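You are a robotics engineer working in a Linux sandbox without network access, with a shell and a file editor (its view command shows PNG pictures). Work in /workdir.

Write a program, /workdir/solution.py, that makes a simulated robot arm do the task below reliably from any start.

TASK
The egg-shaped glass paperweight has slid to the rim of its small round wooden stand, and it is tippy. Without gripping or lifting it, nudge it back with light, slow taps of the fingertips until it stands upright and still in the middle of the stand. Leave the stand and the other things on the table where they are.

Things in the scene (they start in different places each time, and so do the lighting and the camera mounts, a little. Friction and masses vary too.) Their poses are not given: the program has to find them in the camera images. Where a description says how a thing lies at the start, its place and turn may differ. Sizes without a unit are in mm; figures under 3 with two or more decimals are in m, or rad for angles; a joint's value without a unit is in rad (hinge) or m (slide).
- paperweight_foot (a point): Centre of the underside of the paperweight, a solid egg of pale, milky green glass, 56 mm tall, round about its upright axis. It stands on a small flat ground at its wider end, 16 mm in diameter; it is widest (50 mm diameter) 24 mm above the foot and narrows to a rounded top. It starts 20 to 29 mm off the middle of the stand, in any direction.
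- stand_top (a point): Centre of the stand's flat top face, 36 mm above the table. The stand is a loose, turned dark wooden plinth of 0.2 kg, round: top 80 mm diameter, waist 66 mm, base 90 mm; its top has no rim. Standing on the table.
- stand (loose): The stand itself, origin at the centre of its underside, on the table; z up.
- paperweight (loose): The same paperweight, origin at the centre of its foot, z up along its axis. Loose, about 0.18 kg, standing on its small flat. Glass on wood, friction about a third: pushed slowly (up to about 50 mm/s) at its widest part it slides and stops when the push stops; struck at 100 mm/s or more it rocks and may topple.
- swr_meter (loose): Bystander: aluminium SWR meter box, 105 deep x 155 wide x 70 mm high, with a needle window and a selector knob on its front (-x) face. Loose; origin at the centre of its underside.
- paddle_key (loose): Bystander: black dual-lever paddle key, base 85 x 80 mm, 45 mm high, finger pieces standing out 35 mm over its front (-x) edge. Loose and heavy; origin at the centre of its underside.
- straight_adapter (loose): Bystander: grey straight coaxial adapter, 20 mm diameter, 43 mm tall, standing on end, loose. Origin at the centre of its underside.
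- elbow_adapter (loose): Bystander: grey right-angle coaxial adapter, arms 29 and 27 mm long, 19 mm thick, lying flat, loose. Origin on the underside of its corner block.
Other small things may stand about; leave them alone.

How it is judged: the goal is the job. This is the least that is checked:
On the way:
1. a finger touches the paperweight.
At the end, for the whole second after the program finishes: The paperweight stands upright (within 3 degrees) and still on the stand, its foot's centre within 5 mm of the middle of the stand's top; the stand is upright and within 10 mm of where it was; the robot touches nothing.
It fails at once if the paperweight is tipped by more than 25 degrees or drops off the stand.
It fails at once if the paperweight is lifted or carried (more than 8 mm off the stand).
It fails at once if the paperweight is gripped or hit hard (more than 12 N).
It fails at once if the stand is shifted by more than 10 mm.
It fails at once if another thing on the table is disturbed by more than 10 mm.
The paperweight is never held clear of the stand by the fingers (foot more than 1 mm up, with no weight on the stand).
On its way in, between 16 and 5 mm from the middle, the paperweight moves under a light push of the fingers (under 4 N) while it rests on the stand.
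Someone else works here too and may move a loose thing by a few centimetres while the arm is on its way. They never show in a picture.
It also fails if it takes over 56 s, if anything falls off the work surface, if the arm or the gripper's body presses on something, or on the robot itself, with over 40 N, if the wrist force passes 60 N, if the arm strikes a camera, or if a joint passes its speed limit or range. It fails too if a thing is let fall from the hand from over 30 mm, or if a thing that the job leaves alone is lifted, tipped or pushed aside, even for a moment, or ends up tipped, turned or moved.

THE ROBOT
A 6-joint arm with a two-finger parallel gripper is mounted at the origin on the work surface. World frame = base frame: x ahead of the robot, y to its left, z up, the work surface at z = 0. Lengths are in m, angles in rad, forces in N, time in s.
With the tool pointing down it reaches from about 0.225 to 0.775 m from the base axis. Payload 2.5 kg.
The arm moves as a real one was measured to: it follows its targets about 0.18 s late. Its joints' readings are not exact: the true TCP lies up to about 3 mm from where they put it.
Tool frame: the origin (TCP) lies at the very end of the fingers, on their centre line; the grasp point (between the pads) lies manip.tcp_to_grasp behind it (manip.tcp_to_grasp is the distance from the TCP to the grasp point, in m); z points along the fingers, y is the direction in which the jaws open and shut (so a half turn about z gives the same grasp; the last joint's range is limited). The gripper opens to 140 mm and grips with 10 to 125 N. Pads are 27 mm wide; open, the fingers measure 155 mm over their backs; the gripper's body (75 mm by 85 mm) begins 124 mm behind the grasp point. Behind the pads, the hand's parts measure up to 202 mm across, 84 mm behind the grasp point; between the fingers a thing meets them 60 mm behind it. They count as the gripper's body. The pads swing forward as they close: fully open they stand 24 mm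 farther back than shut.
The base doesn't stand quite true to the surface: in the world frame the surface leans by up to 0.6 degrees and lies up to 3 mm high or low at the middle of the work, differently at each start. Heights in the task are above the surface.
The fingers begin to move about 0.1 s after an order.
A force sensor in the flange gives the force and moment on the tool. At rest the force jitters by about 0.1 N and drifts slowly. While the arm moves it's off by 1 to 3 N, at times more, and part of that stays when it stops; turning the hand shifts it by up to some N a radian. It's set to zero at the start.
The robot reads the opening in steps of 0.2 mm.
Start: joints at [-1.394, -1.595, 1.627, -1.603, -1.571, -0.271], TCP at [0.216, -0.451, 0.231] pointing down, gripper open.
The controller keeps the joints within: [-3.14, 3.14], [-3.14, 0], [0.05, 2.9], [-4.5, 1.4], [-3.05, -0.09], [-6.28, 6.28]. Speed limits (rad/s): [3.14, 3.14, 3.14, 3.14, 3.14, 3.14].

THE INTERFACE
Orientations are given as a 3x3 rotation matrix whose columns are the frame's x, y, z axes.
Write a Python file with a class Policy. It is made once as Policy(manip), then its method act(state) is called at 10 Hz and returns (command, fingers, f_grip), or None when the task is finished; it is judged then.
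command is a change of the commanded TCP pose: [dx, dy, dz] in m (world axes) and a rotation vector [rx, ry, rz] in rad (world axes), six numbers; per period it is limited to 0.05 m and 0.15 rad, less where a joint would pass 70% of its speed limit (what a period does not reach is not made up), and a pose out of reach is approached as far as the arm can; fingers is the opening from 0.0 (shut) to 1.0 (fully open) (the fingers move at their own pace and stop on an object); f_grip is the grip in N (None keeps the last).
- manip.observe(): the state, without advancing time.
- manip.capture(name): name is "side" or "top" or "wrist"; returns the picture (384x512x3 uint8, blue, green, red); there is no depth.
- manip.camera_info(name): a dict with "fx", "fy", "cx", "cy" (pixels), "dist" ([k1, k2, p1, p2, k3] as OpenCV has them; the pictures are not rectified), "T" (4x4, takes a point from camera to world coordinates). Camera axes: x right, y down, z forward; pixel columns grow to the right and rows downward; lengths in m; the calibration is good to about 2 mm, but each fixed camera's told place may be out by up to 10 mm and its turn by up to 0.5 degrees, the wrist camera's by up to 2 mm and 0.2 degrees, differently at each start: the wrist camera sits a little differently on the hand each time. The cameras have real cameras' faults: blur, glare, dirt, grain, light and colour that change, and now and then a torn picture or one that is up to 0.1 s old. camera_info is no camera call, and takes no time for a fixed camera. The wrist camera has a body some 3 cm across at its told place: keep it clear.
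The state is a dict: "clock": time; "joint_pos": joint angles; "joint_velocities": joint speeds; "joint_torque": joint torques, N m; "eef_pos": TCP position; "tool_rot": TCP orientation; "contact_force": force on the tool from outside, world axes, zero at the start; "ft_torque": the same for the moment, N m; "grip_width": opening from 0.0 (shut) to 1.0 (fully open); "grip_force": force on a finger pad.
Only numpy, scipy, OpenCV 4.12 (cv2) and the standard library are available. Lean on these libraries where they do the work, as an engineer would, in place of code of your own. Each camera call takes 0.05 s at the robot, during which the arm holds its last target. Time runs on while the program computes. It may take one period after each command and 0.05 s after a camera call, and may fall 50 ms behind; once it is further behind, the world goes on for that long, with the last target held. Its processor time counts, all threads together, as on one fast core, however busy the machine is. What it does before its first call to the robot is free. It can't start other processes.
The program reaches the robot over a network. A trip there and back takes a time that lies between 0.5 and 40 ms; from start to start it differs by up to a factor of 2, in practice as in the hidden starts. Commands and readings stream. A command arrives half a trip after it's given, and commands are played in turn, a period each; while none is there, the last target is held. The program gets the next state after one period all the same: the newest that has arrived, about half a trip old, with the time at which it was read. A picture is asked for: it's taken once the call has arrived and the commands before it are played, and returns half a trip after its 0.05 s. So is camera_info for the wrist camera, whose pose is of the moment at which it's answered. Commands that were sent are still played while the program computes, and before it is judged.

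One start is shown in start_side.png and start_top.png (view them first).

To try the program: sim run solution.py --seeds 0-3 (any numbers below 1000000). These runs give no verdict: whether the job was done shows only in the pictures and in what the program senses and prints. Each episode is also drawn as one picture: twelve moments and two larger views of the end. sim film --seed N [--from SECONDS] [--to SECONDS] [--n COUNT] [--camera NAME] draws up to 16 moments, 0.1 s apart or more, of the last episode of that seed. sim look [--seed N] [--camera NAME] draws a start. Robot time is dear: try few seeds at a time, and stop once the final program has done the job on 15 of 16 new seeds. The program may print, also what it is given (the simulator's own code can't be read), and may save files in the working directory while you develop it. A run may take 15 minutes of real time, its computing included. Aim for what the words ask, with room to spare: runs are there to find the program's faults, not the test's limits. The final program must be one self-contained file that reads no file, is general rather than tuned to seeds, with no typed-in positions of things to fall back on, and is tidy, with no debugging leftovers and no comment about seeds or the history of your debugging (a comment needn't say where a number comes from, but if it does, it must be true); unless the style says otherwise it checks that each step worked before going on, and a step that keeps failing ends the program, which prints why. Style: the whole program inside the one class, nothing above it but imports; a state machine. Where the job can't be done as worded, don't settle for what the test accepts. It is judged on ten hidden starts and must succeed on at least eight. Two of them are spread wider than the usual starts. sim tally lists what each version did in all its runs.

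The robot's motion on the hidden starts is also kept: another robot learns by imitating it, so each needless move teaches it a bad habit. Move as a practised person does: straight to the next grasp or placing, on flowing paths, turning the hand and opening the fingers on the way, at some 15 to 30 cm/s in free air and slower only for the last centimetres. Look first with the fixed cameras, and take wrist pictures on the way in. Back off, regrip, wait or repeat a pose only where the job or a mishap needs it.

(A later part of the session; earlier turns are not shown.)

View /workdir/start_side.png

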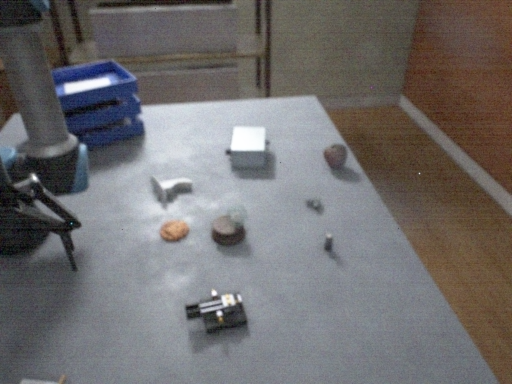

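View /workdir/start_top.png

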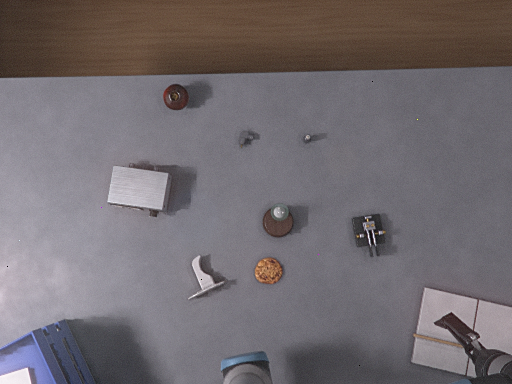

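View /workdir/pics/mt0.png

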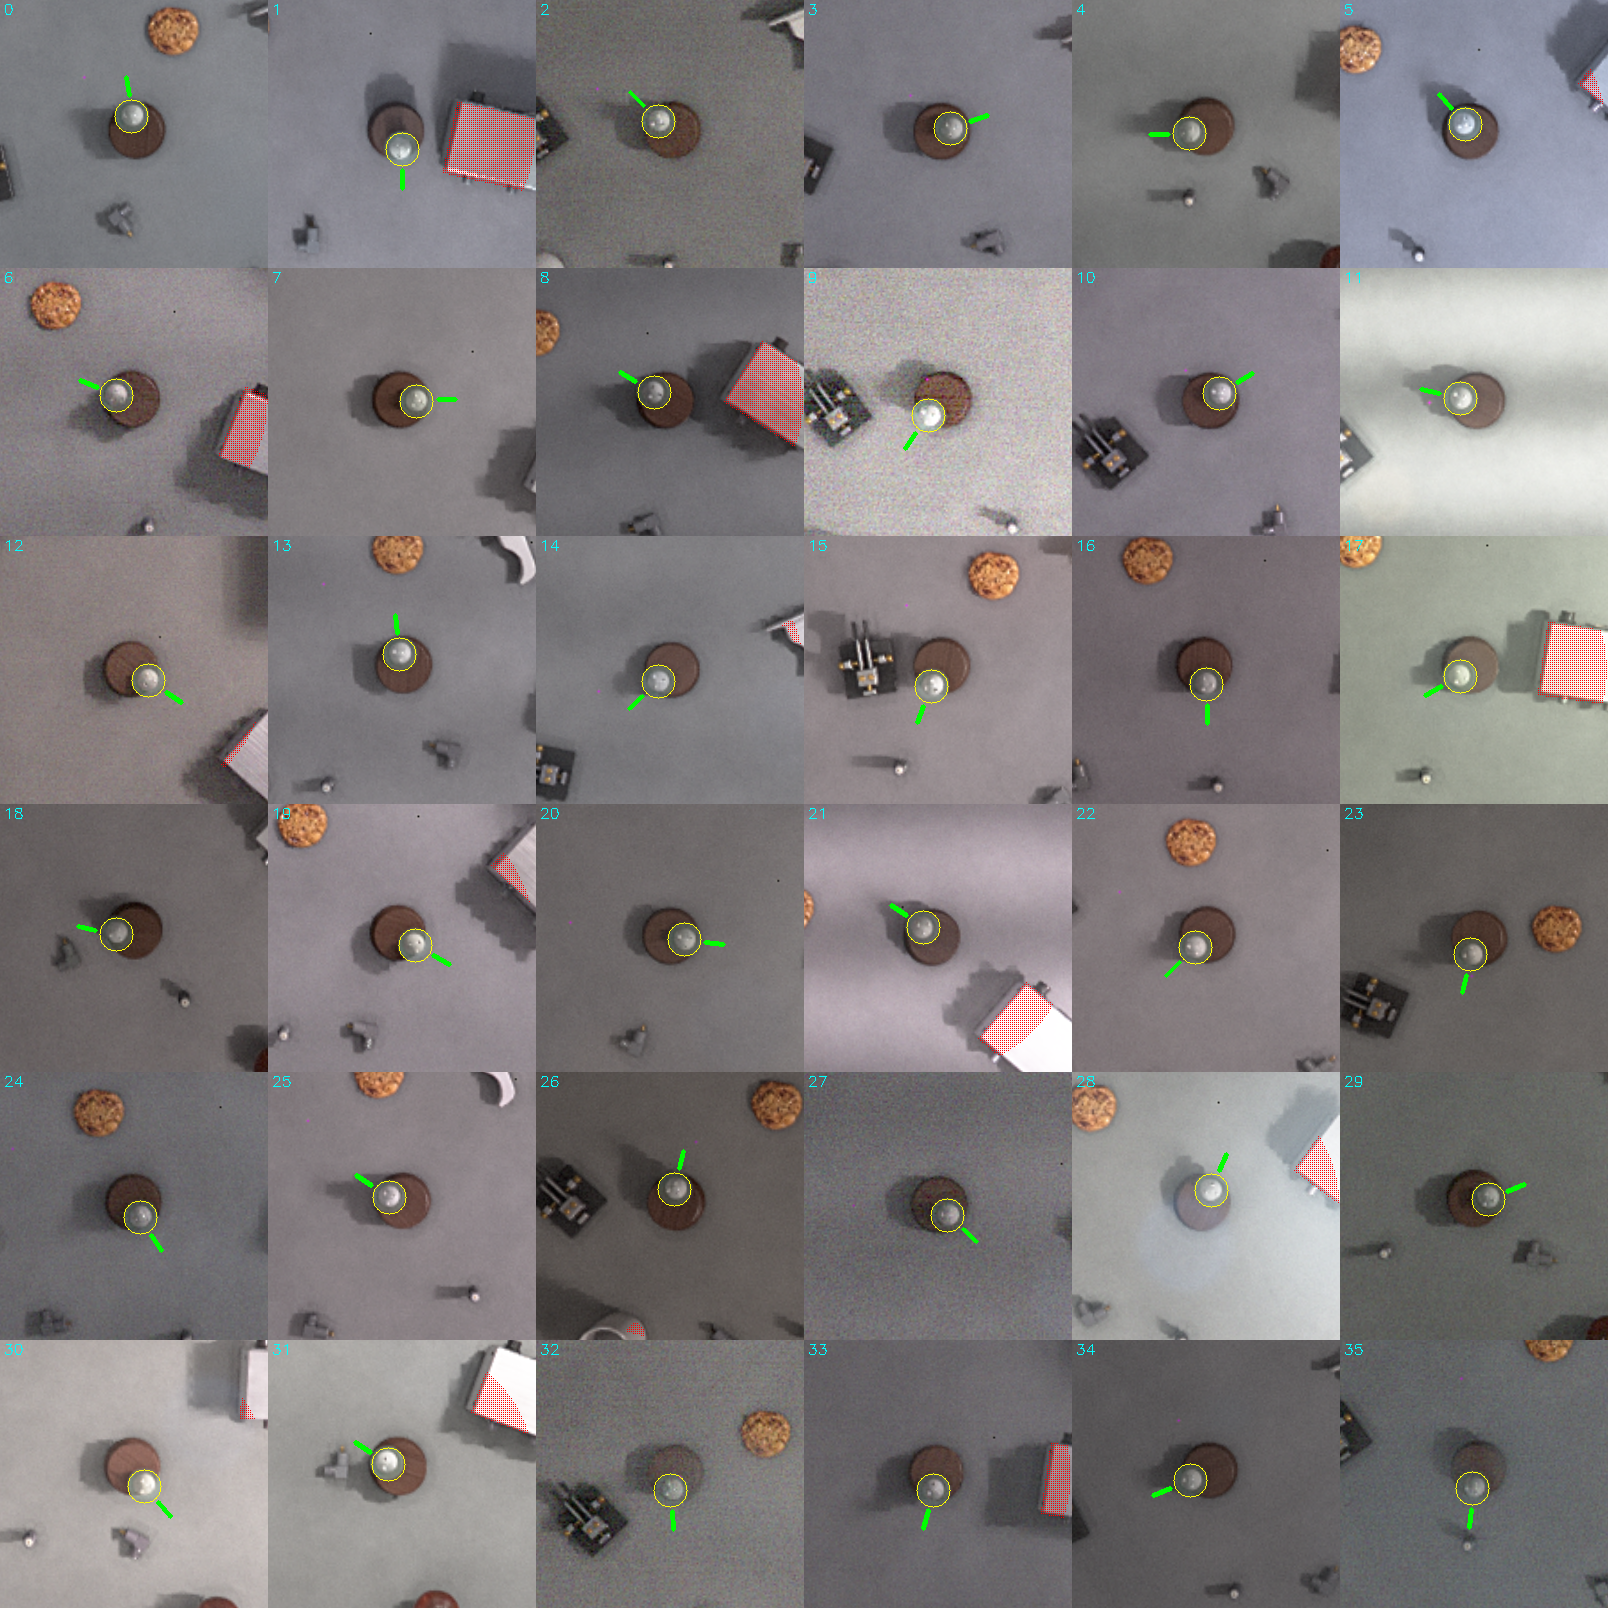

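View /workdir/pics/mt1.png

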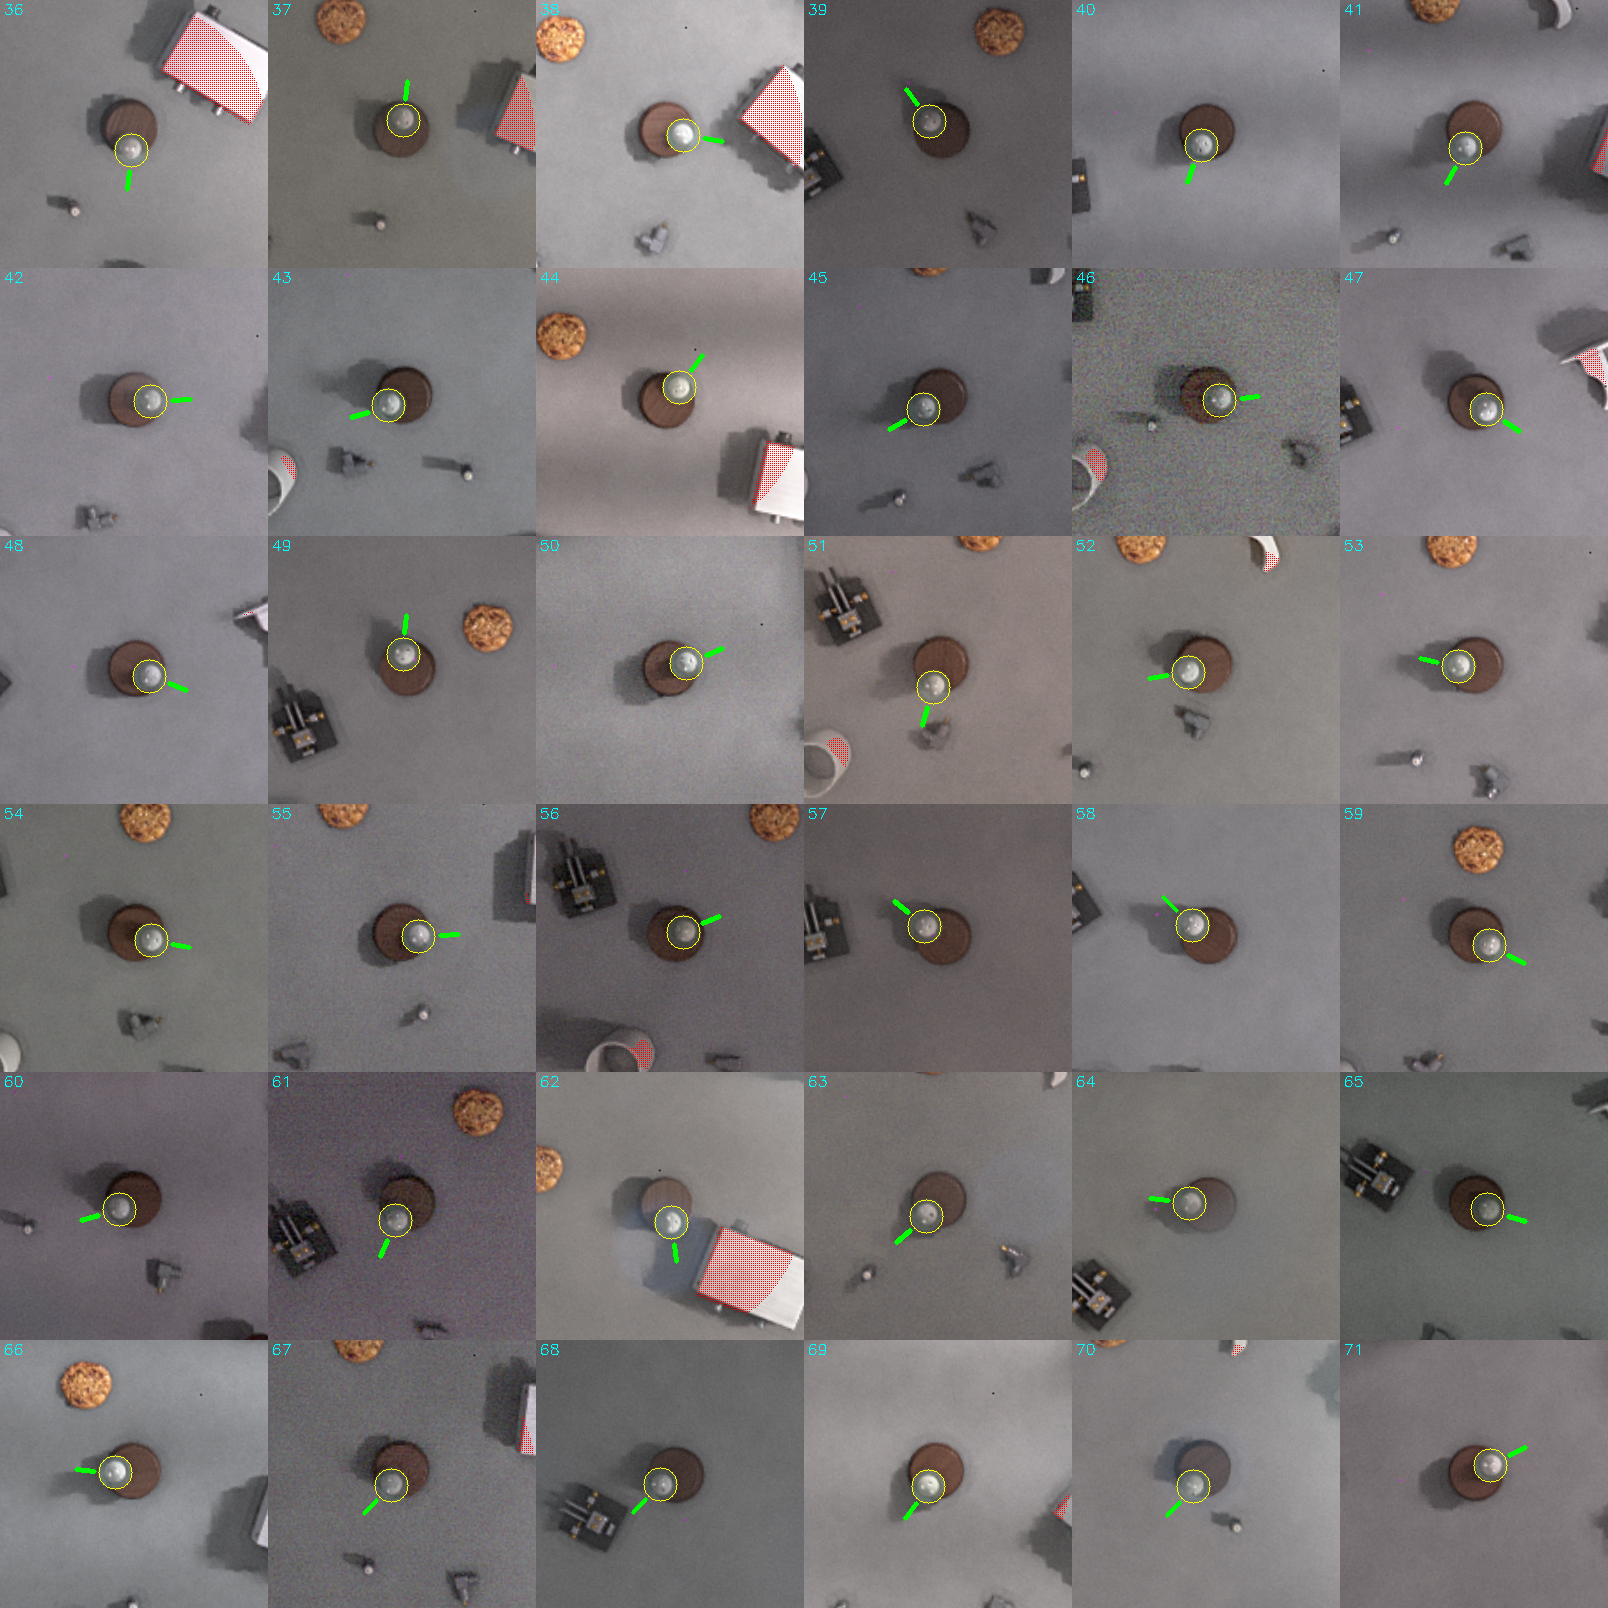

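```bash
cd /workdir; cat > wrap.txt <<'E'

import pickle
Base=Policy
class Policy(Base):
    def __init__(s,m):
        super().__init__(m); s.log=[]; s.pics=[]
    def _locate(s,pic,cam,area):
        f=super()._locate(pic,cam,area); s.pics.append((s.phase,pic,cam,area,f,s.state))
        if f is None: print(f"{s.state['clock']:.1f} {s.phase} NONE")
        else:
            a=s._unit(s.target[3]); b=s._unit(s.target[3]+np.pi/2); o=(f[1]-f[0])*1000; t=(f[1]-s.target[:2])*1000
            print(f"{s.state['clock']:.1f} {s.phase:9} stand {f[0][0]*1000:.1f},{f[0][1]*1000:.1f} off {o@a:.1f},{o@b:.1f} egg-tcp {t@a:.1f},{t@b:.1f} hd {np.degrees(s.target[3]):.0f} reach {s.reach*1000:.1f}")
        return f
    def act(s,st):
        fz=s.force_zero
        r=super().act(st); s.log.append((s.phase,st,r,fz))
        if r is None:
            print('max guarded dF',round(max([np.linalg.norm(l[1]['contact_force']-l[3]) for l in s.log if l[3] is not None]+[0]),2))
            f='/workdir/d/r_%d.pkl'%(int(s.pics[0][1].sum())%100000); pickle.dump(dict(log=s.log,pics=s.pics),open(f,'wb')); print(f)
        return r
E
cat solution.py wrap.txt > dev.py; sim run dev.py --seeds 0-3
```

```text
seed 0: ran (11.92 s, 0.1 s of it while the program computed)
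  peaks (forces smoothed over 0.04 s; joint_speed as a share of its limit): {'wrist_N': 0.86, 'joint_speed': 0.22}
  printed:
    0.0 SURVEY    stand 558.0,-94.8 off -8.4,-24.8 egg-tcp -181.3,437.1 hd -64 reach 38.5
    2.3 APPROACH  stand 552.6,-90.3 off -26.7,-0.5 egg-tcp 40.1,4.7 hd 7 reach 38.5
    3.0 ALIGN     stand 549.6,-94.3 off -26.7,0.3 egg-tcp 42.0,-3.3 hd 8 reach 38.5
    4.3 LOWER     stand 550.5,-95.4 off -27.5,-0.2 egg-tcp 45.5,-1.4 hd 7 reach 38.5
    5.8 CHECK_TAP stand 550.1,-95.4 off -22.1,0.5 egg-tcp 36.7,0.5 hd 8 reach 38.5
    6.9 CHECK_TAP stand 550.1,-95.2 off -15.4,0.5 egg-tcp 36.5,0.7 hd 7 reach 35.1
    7.9 CHECK_TAP stand 550.0,-95.1 off -8.4,0.9 egg-tcp 36.3,1.2 hd 5 reach 35.0
    9.5 CHECK_TAP stand 549.9,-94.7 off -0.5,-0.8 egg-tcp 36.3,-0.2 hd -1 reach 34.9
    10.5 VERIFY    stand 550.0,-94.5 off -0.0,-0.6 egg-tcp 40.8,0.3 hd -1 reach 34.9
    Done: the paperweight stands 0.6 mm from the middle, after 4 taps.
    max guarded dF 2.91
    /workdir/d/r_4999.pkl
seed 1: ran (12.25 s, 0.11 s of it while the program computed)
  peaks (forces smoothed over 0.04 s; joint_speed as a share of its limit): {'wrist_N': 0.69, 'joint_speed': 0.51}
  printed:
    0.0 SURVEY    stand 550.6,214.5 off 9.6,20.9 egg-tcp -445.3,610.1 hd -64 reach 38.5
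    3.8 APPROACH  stand 561.1,201.7 off -23.1,-0.2 egg-tcp 35.2,12.7 hd -179 reach 38.5
    4.5 ALIGN     stand 560.8,198.1 off -23.0,-0.4 egg-tcp 46.0,3.3 hd -178 reach 38.5
    5.8 LOWER     stand 560.0,199.5 off -23.3,-0.1 egg-tcp 45.9,-1.5 hd -178 reach 38.5
    7.1 CHECK_TAP stand 560.6,199.6 off -18.9,-0.7 egg-tcp 37.1,-0.7 hd -177 reach 38.5
    8.3 CHECK_TAP stand 560.8,199.6 off -9.8,-1.1 egg-tcp 37.0,-1.2 hd -175 reach 35.7
    9.9 CHECK_TAP stand 560.9,199.8 off -0.4,0.7 egg-tcp 37.0,0.5 hd -169 reach 35.8
    10.9 VERIFY    stand 560.4,199.9 off -0.4,0.9 egg-tcp 41.5,0.6 hd -169 reach 36.0
    Done: the paperweight stands 1.0 mm from the middle, after 3 taps.
    max guarded dF 1.63
    /workdir/d/r_43235.pkl
seed 2: ran (10.77 s, 0.1 s of it while the program computed)
  peaks (forces smoothed over 0.04 s; joint_speed as a share of its limit): {'wrist_N': 0.95, 'joint_speed': 0.22}
  printed:
    0.0 SURVEY    stand 546.2,-64.8 off 7.9,-24.5 egg-tcp -197.2,439.8 hd -64 reach 38.5
    2.3 APPROACH  stand 535.5,-63.8 off -23.7,0.1 egg-tcp 40.4,8.2 hd 43 reach 38.5
    3.0 ALIGN     stand 533.1,-67.1 off -23.9,0.3 egg-tcp 41.3,-0.5 hd 43 reach 38.5
    4.2 LOWER     stand 534.3,-67.4 off -24.8,-0.2 egg-tcp 45.3,-1.2 hd 42 reach 38.5
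    5.6 CHECK_TAP stand 534.0,-67.6 off -20.3,-0.5 egg-tcp 36.9,-0.5 hd 43 reach 38.5
    6.8 CHECK_TAP stand 534.1,-67.5 off -10.9,-1.2 egg-tcp 36.8,-1.2 hd 44 reach 35.2
    8.4 CHECK_TAP stand 534.3,-67.5 off -0.6,0.6 egg-tcp 36.8,0.6 hd 51 reach 35.0
    9.4 VERIFY    stand 534.4,-67.5 off -0.3,0.8 egg-tcp 41.2,0.6 hd 51 reach 34.8
    Done: the paperweight stands 0.8 mm from the middle, after 3 taps.
    max guarded dF 2.05
    /workdir/d/r_30490.pkl
seed 3: ran (10.49 s, 0.12 s of it while the program computed)
  peaks (forces smoothed over 0.04 s; joint_speed as a share of its limit): {'wrist_N': 0.8, 'joint_speed': 0.25}
  printed:
    0.0 SURVEY    stand 512.0,-113.9 off -20.8,1.8 egg-tcp -196.4,414.0 hd -64 reach 38.5
    2.5 APPROACH  stand 514.4,-100.1 off -20.3,-0.2 egg-tcp 33.9,6.9 hd -69 reach 38.5
    3.2 ALIGN     stand 512.5,-102.1 off -20.5,0.0 egg-tcp 46.5,-2.5 hd -69 reach 38.5
    4.5 LOWER     stand 512.4,-103.7 off -21.1,-0.4 egg-tcp 46.3,-1.0 hd -69 reach 38.5
    6.1 CHECK_TAP stand 512.2,-103.0 off -12.5,-0.7 egg-tcp 38.4,-0.6 hd -68 reach 38.5
    7.1 CHECK_TAP stand 512.2,-103.1 off -6.5,-0.3 egg-tcp 38.6,-0.3 hd -65 reach 37.0
    8.1 CHECK_TAP stand 512.1,-103.1 off -0.9,-0.1 egg-tcp 38.3,-0.2 hd -62 reach 37.4
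    9.1 VERIFY    stand 511.8,-103.1 off -0.7,0.1 egg-tcp 42.4,-0.1 hd -62 reach 37.1
    Done: the paperweight stands 0.7 mm from the middle, after 3 taps.
    max guarded dF 1.78
    /workdir/d/r_42820.pkl
seed 0 drawn, picture: /workdir/pics/film_20_0.png
seed 1 drawn, picture: /workdir/pics/film_20_1.png
seed 2 drawn, picture: /workdir/pics/film_20_2.png
seed 3 drawn, picture: /workdir/pics/film_20_3.png
4 run
```

```bash
cd /workdir; sim film --seed 0 --from 4.5 --to 10.5 --n 16 --camera wrist; python3 - <<'E'
import pickle,numpy as np,cv2
np.set_printoptions(precision=1,suppress=True,linewidth=200)
D=pickle.load(open('d/r_4999.pkl','rb'))
for ph,st,r,fz in D['log'][18:]:
    print(ph,round(st['clock'],2),st['eef_pos']*1000,r and r[0][:3]*1000,r and round(r[0][5],3),st['contact_force'])
rows=[]
for f in ['4999','43235','30490','42820']:
    D=pickle.load(open(f'd/r_{f}.pkl','rb'));P=D['pics']
    rows.append(np.hstack([cv2.resize(p[1][110:240,225:335],None,fx=3,fy=3,interpolation=cv2.INTER_CUBIC) for p in P[3:6]+P[-2:]]))
cv2.imwrite('pics/z.png',np.vstack(rows))
E
```

View /workdir/pics/z.png

View /workdir/pics/film_20_1.png

```text
picture: /workdir/pics/part_0_0.png
APPROACH 2.01 [ 446.6 -156.7  207.9] [ 8.1 10.4 -7.5] 0.037 [-8.2 -2.9  0.1]
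APPROACH 2.11 [ 459.4 -139.9  202.1] [ 5.1  6.6 -8.5] 0.024 [-8.4 -2.5 -0.3]
APPROACH 2.21 [ 470.  -126.1  195.5] [ 1.8  2.3 -9.5] 0.008 [-10.5  -2.8   0.1]
ALIGN 2.31 [ 478.  -115.5  188. ] [ -0.4   0.2 -10.4] 0.001 [-8.4 -2.8  0.7]
ALIGN 2.49 [ 485.1 -105.7  174.3] [ -1.1   0.6 -10.9] 0.003 [-9.3 -4.3 -1. ]
ALIGN 2.59 [ 486.2 -104.3  168.1] [ -1.4   0.8 -10.7] 0.004 [-9.2 -3.8  0.2]
ALIGN 2.69 [ 486.1 -103.5  159.3] [ -1.4   0.8 -10.1] 0.004 [-9.6 -4.3 -0.1]
ALIGN 2.79 [ 485.3 -102.8  149.2] [-1.1  0.6 -8.9] 0.003 [-9.  -3.7 -0.2]
ALIGN 2.89 [ 484.1 -102.   138.9] [-0.4  0.2 -7.1] 0.001 [-9.1 -4.7  0.2]
LOWER 2.99 [ 482.8 -101.3  129.2] [-0.5 -0.5 -6.7] -0.002 [-9.6 -4.4 -0.5]
LOWER 3.18 [ 481.3 -100.5  115.4] [-1.1 -1.1 -7.8] -0.004 [-9.4 -4.6 -0.4]
LOWER 3.28 [ 481.1 -100.6  111. ] [-1.1 -1.1 -8. ] -0.004 [-9.5 -4.   0.6]
LOWER 3.38 [ 480.5 -101.1  104.9] [-0.5 -0.5 -7.5] -0.002 [-9.2 -4.2 -0. ]
LOWER 3.48 [ 479.6 -102.    97.7] [ 0.   0.  -6.7] 0.0 [-9.6 -3.5  0.2]
LOWER 3.58 [ 478.8 -102.8   90.1] [ 0.   0.  -6.1] 0.0 [-9.3 -4.3 -0.1]
LOWER 3.68 [ 478.3 -103.3   82.8] [ 0.   0.  -5.4] 0.0 [-9.3 -3.8 -0.1]
LOWER 3.78 [ 478.1 -103.5   76.1] [ 0.   0.  -4.5] 0.0 [-9.3 -4.7  0.2]
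LOWER 3.88 [ 478.  -103.5   70. ] [ 0.   0.  -3.4] 0.0 [-8.9 -4.4 -0.2]
LOWER 3.98 [ 478.  -103.5   64.6] [ 0.   0.  -2.1] 0.0 [-9.6 -3.8  0.2]
LOWER 4.08 [ 478.  -103.5   60.2] [ 0.   0.  -0.7] 0.0 [-9.2 -4.2 -0.2]
LOWER 4.18 [ 477.9 -103.5   56.8] [0. 0. 0.] 0.0 [-9.3 -4.2 -0.6]
CHECK_TAP 4.28 [ 477.9 -103.5   54.6] [0.5 0.  0. ] 0.0 [-8.9 -4.2 -0.7]
CHECK_TAP 4.47 [ 477.9 -103.5   53.2] [1.2 0.  0. ] 0.001 [-9.4 -4.2 -0.9]
CHECK_TAP 4.57 [ 478.1 -103.5   53.1] [1.8 0.1 0. ] 0.001 [-9.2 -4.3 -0.4]
CHECK_TAP 4.67 [ 478.7 -103.5   53. ] [2.2 0.1 0. ] 0.001 [-9.8 -4.6 -0.8]
CHECK_TAP 4.77 [ 479.9 -103.5   53. ] [2.4 0.1 0. ] 0.001 [-9.9 -4.5 -0.5]
CHECK_TAP 4.87 [ 481.6 -103.4   53. ] [2.4 0.1 0. ] 0.001 [-9.8 -4.6 -0.3]
CHECK_TAP 4.97 [ 483.7 -103.4   53. ] [2.2 0.1 0. ] 0.001 [-9.7 -4.1 -0.3]
CHECK_TAP 5.07 [ 486.  -103.3   53. ] [1.8 0.1 0. ] 0.001 [-9.5 -4.5 -0.5]
CHECK_TAP 5.17 [ 488.2 -103.2   53. ] [1.2 0.  0. ] 0.001 [-11.3  -5.3   0.4]
CHECK_TAP 5.27 [ 490.3 -103.2   53. ] [0.5 0.  0. ] 0.0 [-10.1  -4.9   0.4]
CHECK_TAP 5.37 [ 492.  -103.1   53. ] [0. 0. 0.] 0.0 [-10.   -4.1   0.2]
CHECK_TAP 5.47 [ 493.2 -103.1   53. ] [-1.2 -0.2  0. ] 0.0 [-10.4  -4.3   0.2]
CHECK_TAP 5.57 [ 493.8 -103.1   53. ] [-1.2 -0.2  0. ] 0.0 [-10.3  -4.7  -0. ]
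CHECK_TAP 5.67 [ 493.6 -103.1   53. ] [0. 0. 0.] 0.0 [-9.4 -4.5 -0.1]
CHECK_TAP 5.77 [ 492.9 -103.2   53. ] [0.7 0.2 0. ] -0.002 [-9.3 -4.3 -0.5]
CHECK_TAP 5.96 [ 491.9 -103.3   53. ] [1.7 0.4 0. ] -0.004 [-9.3 -4.  -0.8]
CHECK_TAP 6.06 [ 492.1 -103.2   53. ] [2.2 0.6 0. ] -0.005 [-9.2 -4.1 -0.4]
CHECK_TAP 6.16 [ 492.9 -103.1   53. ] [2.2 0.6 0. ] -0.005 [-9.4 -3.8 -0.5]
CHECK_TAP 6.26 [ 494.3 -102.7   53. ] [1.7 0.4 0. ] -0.004 [-10.3  -4.6  -0.3]
CHECK_TAP 6.36 [ 496.2 -102.3   53. ] [0.7 0.2 0. ] -0.002 [-9.9 -4.2 -0. ]
CHECK_TAP 6.46 [ 498.2 -101.8   53. ] [0. 0. 0.] 0.0 [-10.2  -4.3   0. ]
CHECK_TAP 6.56 [ 499.7 -101.4   53. ] [-1.2 -0.1  0. ] 0.0 [-10.5  -4.7  -0.2]
CHECK_TAP 6.66 [ 500.4 -101.2   53. ] [-1.2 -0.1  0. ] 0.0 [-10.1  -3.7   0.4]
CHECK_TAP 6.76 [ 500.3 -101.2   53. ] [0. 0. 0.] 0.0 [-9.9 -3.8 -0. ]
CHECK_TAP 6.86 [ 499.6 -101.2   53. ] [0.7 0.2 0. ] -0.003 [-10.   -3.6  -0.5]
CHECK_TAP 7.04 [ 498.7 -101.3   53. ] [1.7 0.5 0. ] -0.006 [-9.7 -3.5 -0.2]
CHECK_TAP 7.14 [ 498.8 -101.2   53. ] [2.3 0.6 0. ] -0.008 [-9.7 -3.6  0.1]
CHECK_TAP 7.24 [ 499.6 -101.    53. ] [2.3 0.6 0. ] -0.008 [-8.9 -3.4 -0.8]
CHECK_TAP 7.34 [ 501.1 -100.7   53. ] [1.7 0.5 0. ] -0.006 [-10.   -4.7  -0.2]
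CHECK_TAP 7.44 [ 503.1 -100.1   53. ] [0.7 0.2 0. ] -0.003 [-10.1  -4.3  -0.5]
CHECK_TAP 7.54 [505.1 -99.6  53. ] [0. 0. 0.] 0.0 [-9.4 -3.   0.1]
CHECK_TAP 7.64 [506.6 -99.2  53. ] [-1.2 -0.1  0. ] 0.0 [-9.4 -3.5 -0.1]
CHECK_TAP 7.74 [507.4 -98.9  53. ] [-1.2 -0.1  0. ] 0.0 [-9.5 -3.3 -0.2]
CHECK_TAP 7.84 [507.3 -98.9  53. ] [0. 0. 0.] 0.0 [-8.7 -3.5 -0.4]
CHECK_TAP 7.94 [506.6 -98.9  53. ] [-0.1  0.8  0. ] -0.017 [-8.8 -3.3 -0.5]
CHECK_TAP 8.13 [505.6 -99.   53. ] [-0.3  1.7  0. ] -0.037 [-8.5 -3.6 -0.7]
CHECK_TAP 8.23 [505.5 -98.7  53. ] [-0.3  1.7  0. ] -0.037 [-8.9 -3.8  0.2]
CHECK_TAP 8.33 [505.3 -97.9  53. ] [-0.1  0.8  0. ] -0.017 [-8.9 -4.8  0.5]
CHECK_TAP 8.43 [505.1 -96.5  53. ] [ 0.6 -0.   0. ] 0.0 [-9.3 -4.  -0.1]
CHECK_TAP 8.53 [504.9 -95.3  53. ] [ 1.6 -0.   0. ] 0.0 [-8.4 -2.7 -0.5]
CHECK_TAP 8.63 [505.  -94.6  53. ] [ 2.1 -0.1  0. ] 0.0 [-8.8 -3.6 -0.9]
CHECK_TAP 8.73 [505.7 -94.3  53. ] [ 2.3 -0.1  0. ] 0.0 [-8.2 -3.1 -0.1]
CHECK_TAP 8.83 [507.1 -94.3  53. ] [ 2.1 -0.1  0. ] 0.0 [-9.5 -2.9 -0.1]
CHECK_TAP 8.93 [509.  -94.3  53. ] [ 1.6 -0.   0. ] 0.0 [-10.3  -3.    0. ]
CHECK_TAP 9.03 [511.1 -94.3  53. ] [ 0.6 -0.   0. ] 0.0 [-9.9 -3.7  0.5]
CHECK_TAP 9.13 [513.  -94.4  53. ] [0. 0. 0.] 0.0 [-9.8 -3.   0.2]
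CHECK_TAP 9.23 [514.4 -94.4  53. ] [-1.2  0.   0. ] 0.0 [-9.9 -3.   0.3]
CHECK_TAP 9.33 [515.1 -94.4  53. ] [-1.2  0.   0. ] 0.0 [-9.4 -2.8  0.5]
CHECK_TAP 9.43 [515.  -94.5  53. ] [0. 0. 0.] 0.0 [-8.7 -3.2  0. ]
VERIFY 9.53 [514.2 -94.4  53. ] [-0.2  0.   3.3] 0.0 [-8.1 -3.4 -0.5]
VERIFY 9.72 [513.3 -94.4  53. ] [-0.6  0.   8.4] 0.0 [-8.8 -3.6 -0.4]
VERIFY 9.82 [513.  -94.4  54.1] [-0.8  0.  11.5] 0.0 [-8.2 -3.3 -0.6]
VERIFY 9.92 [512.7 -94.3  58.2] [-0.9  0.  12.6] 0.0 [-8.5 -3.  -0.4]
VERIFY 10.02 [512.2 -94.4  65.9] [-0.8  0.  11.5] 0.0 [-9.5 -2.6 -1.5]
VERIFY 10.12 [511.6 -94.4  76.3] [-0.6  0.   8.4] 0.0 [-7.4 -2.9 -1.3]
VERIFY 10.22 [510.9 -94.4  87.8] [-0.2  0.   3.3] 0.0 [-9.1 -3.3 -0.7]
VERIFY 10.32 [510.3 -94.4  98.3] [0. 0. 0.] 0.0 [-8.8 -3.6  0.1]
VERIFY 10.42 [509.8 -94.4 105.9] [0. 0. 0.] 0.0 [-8.7 -2.8  0.4]
DONE 10.52 [509.5 -94.4 109.8] None None [-8.7 -2.6 -0.4]
```

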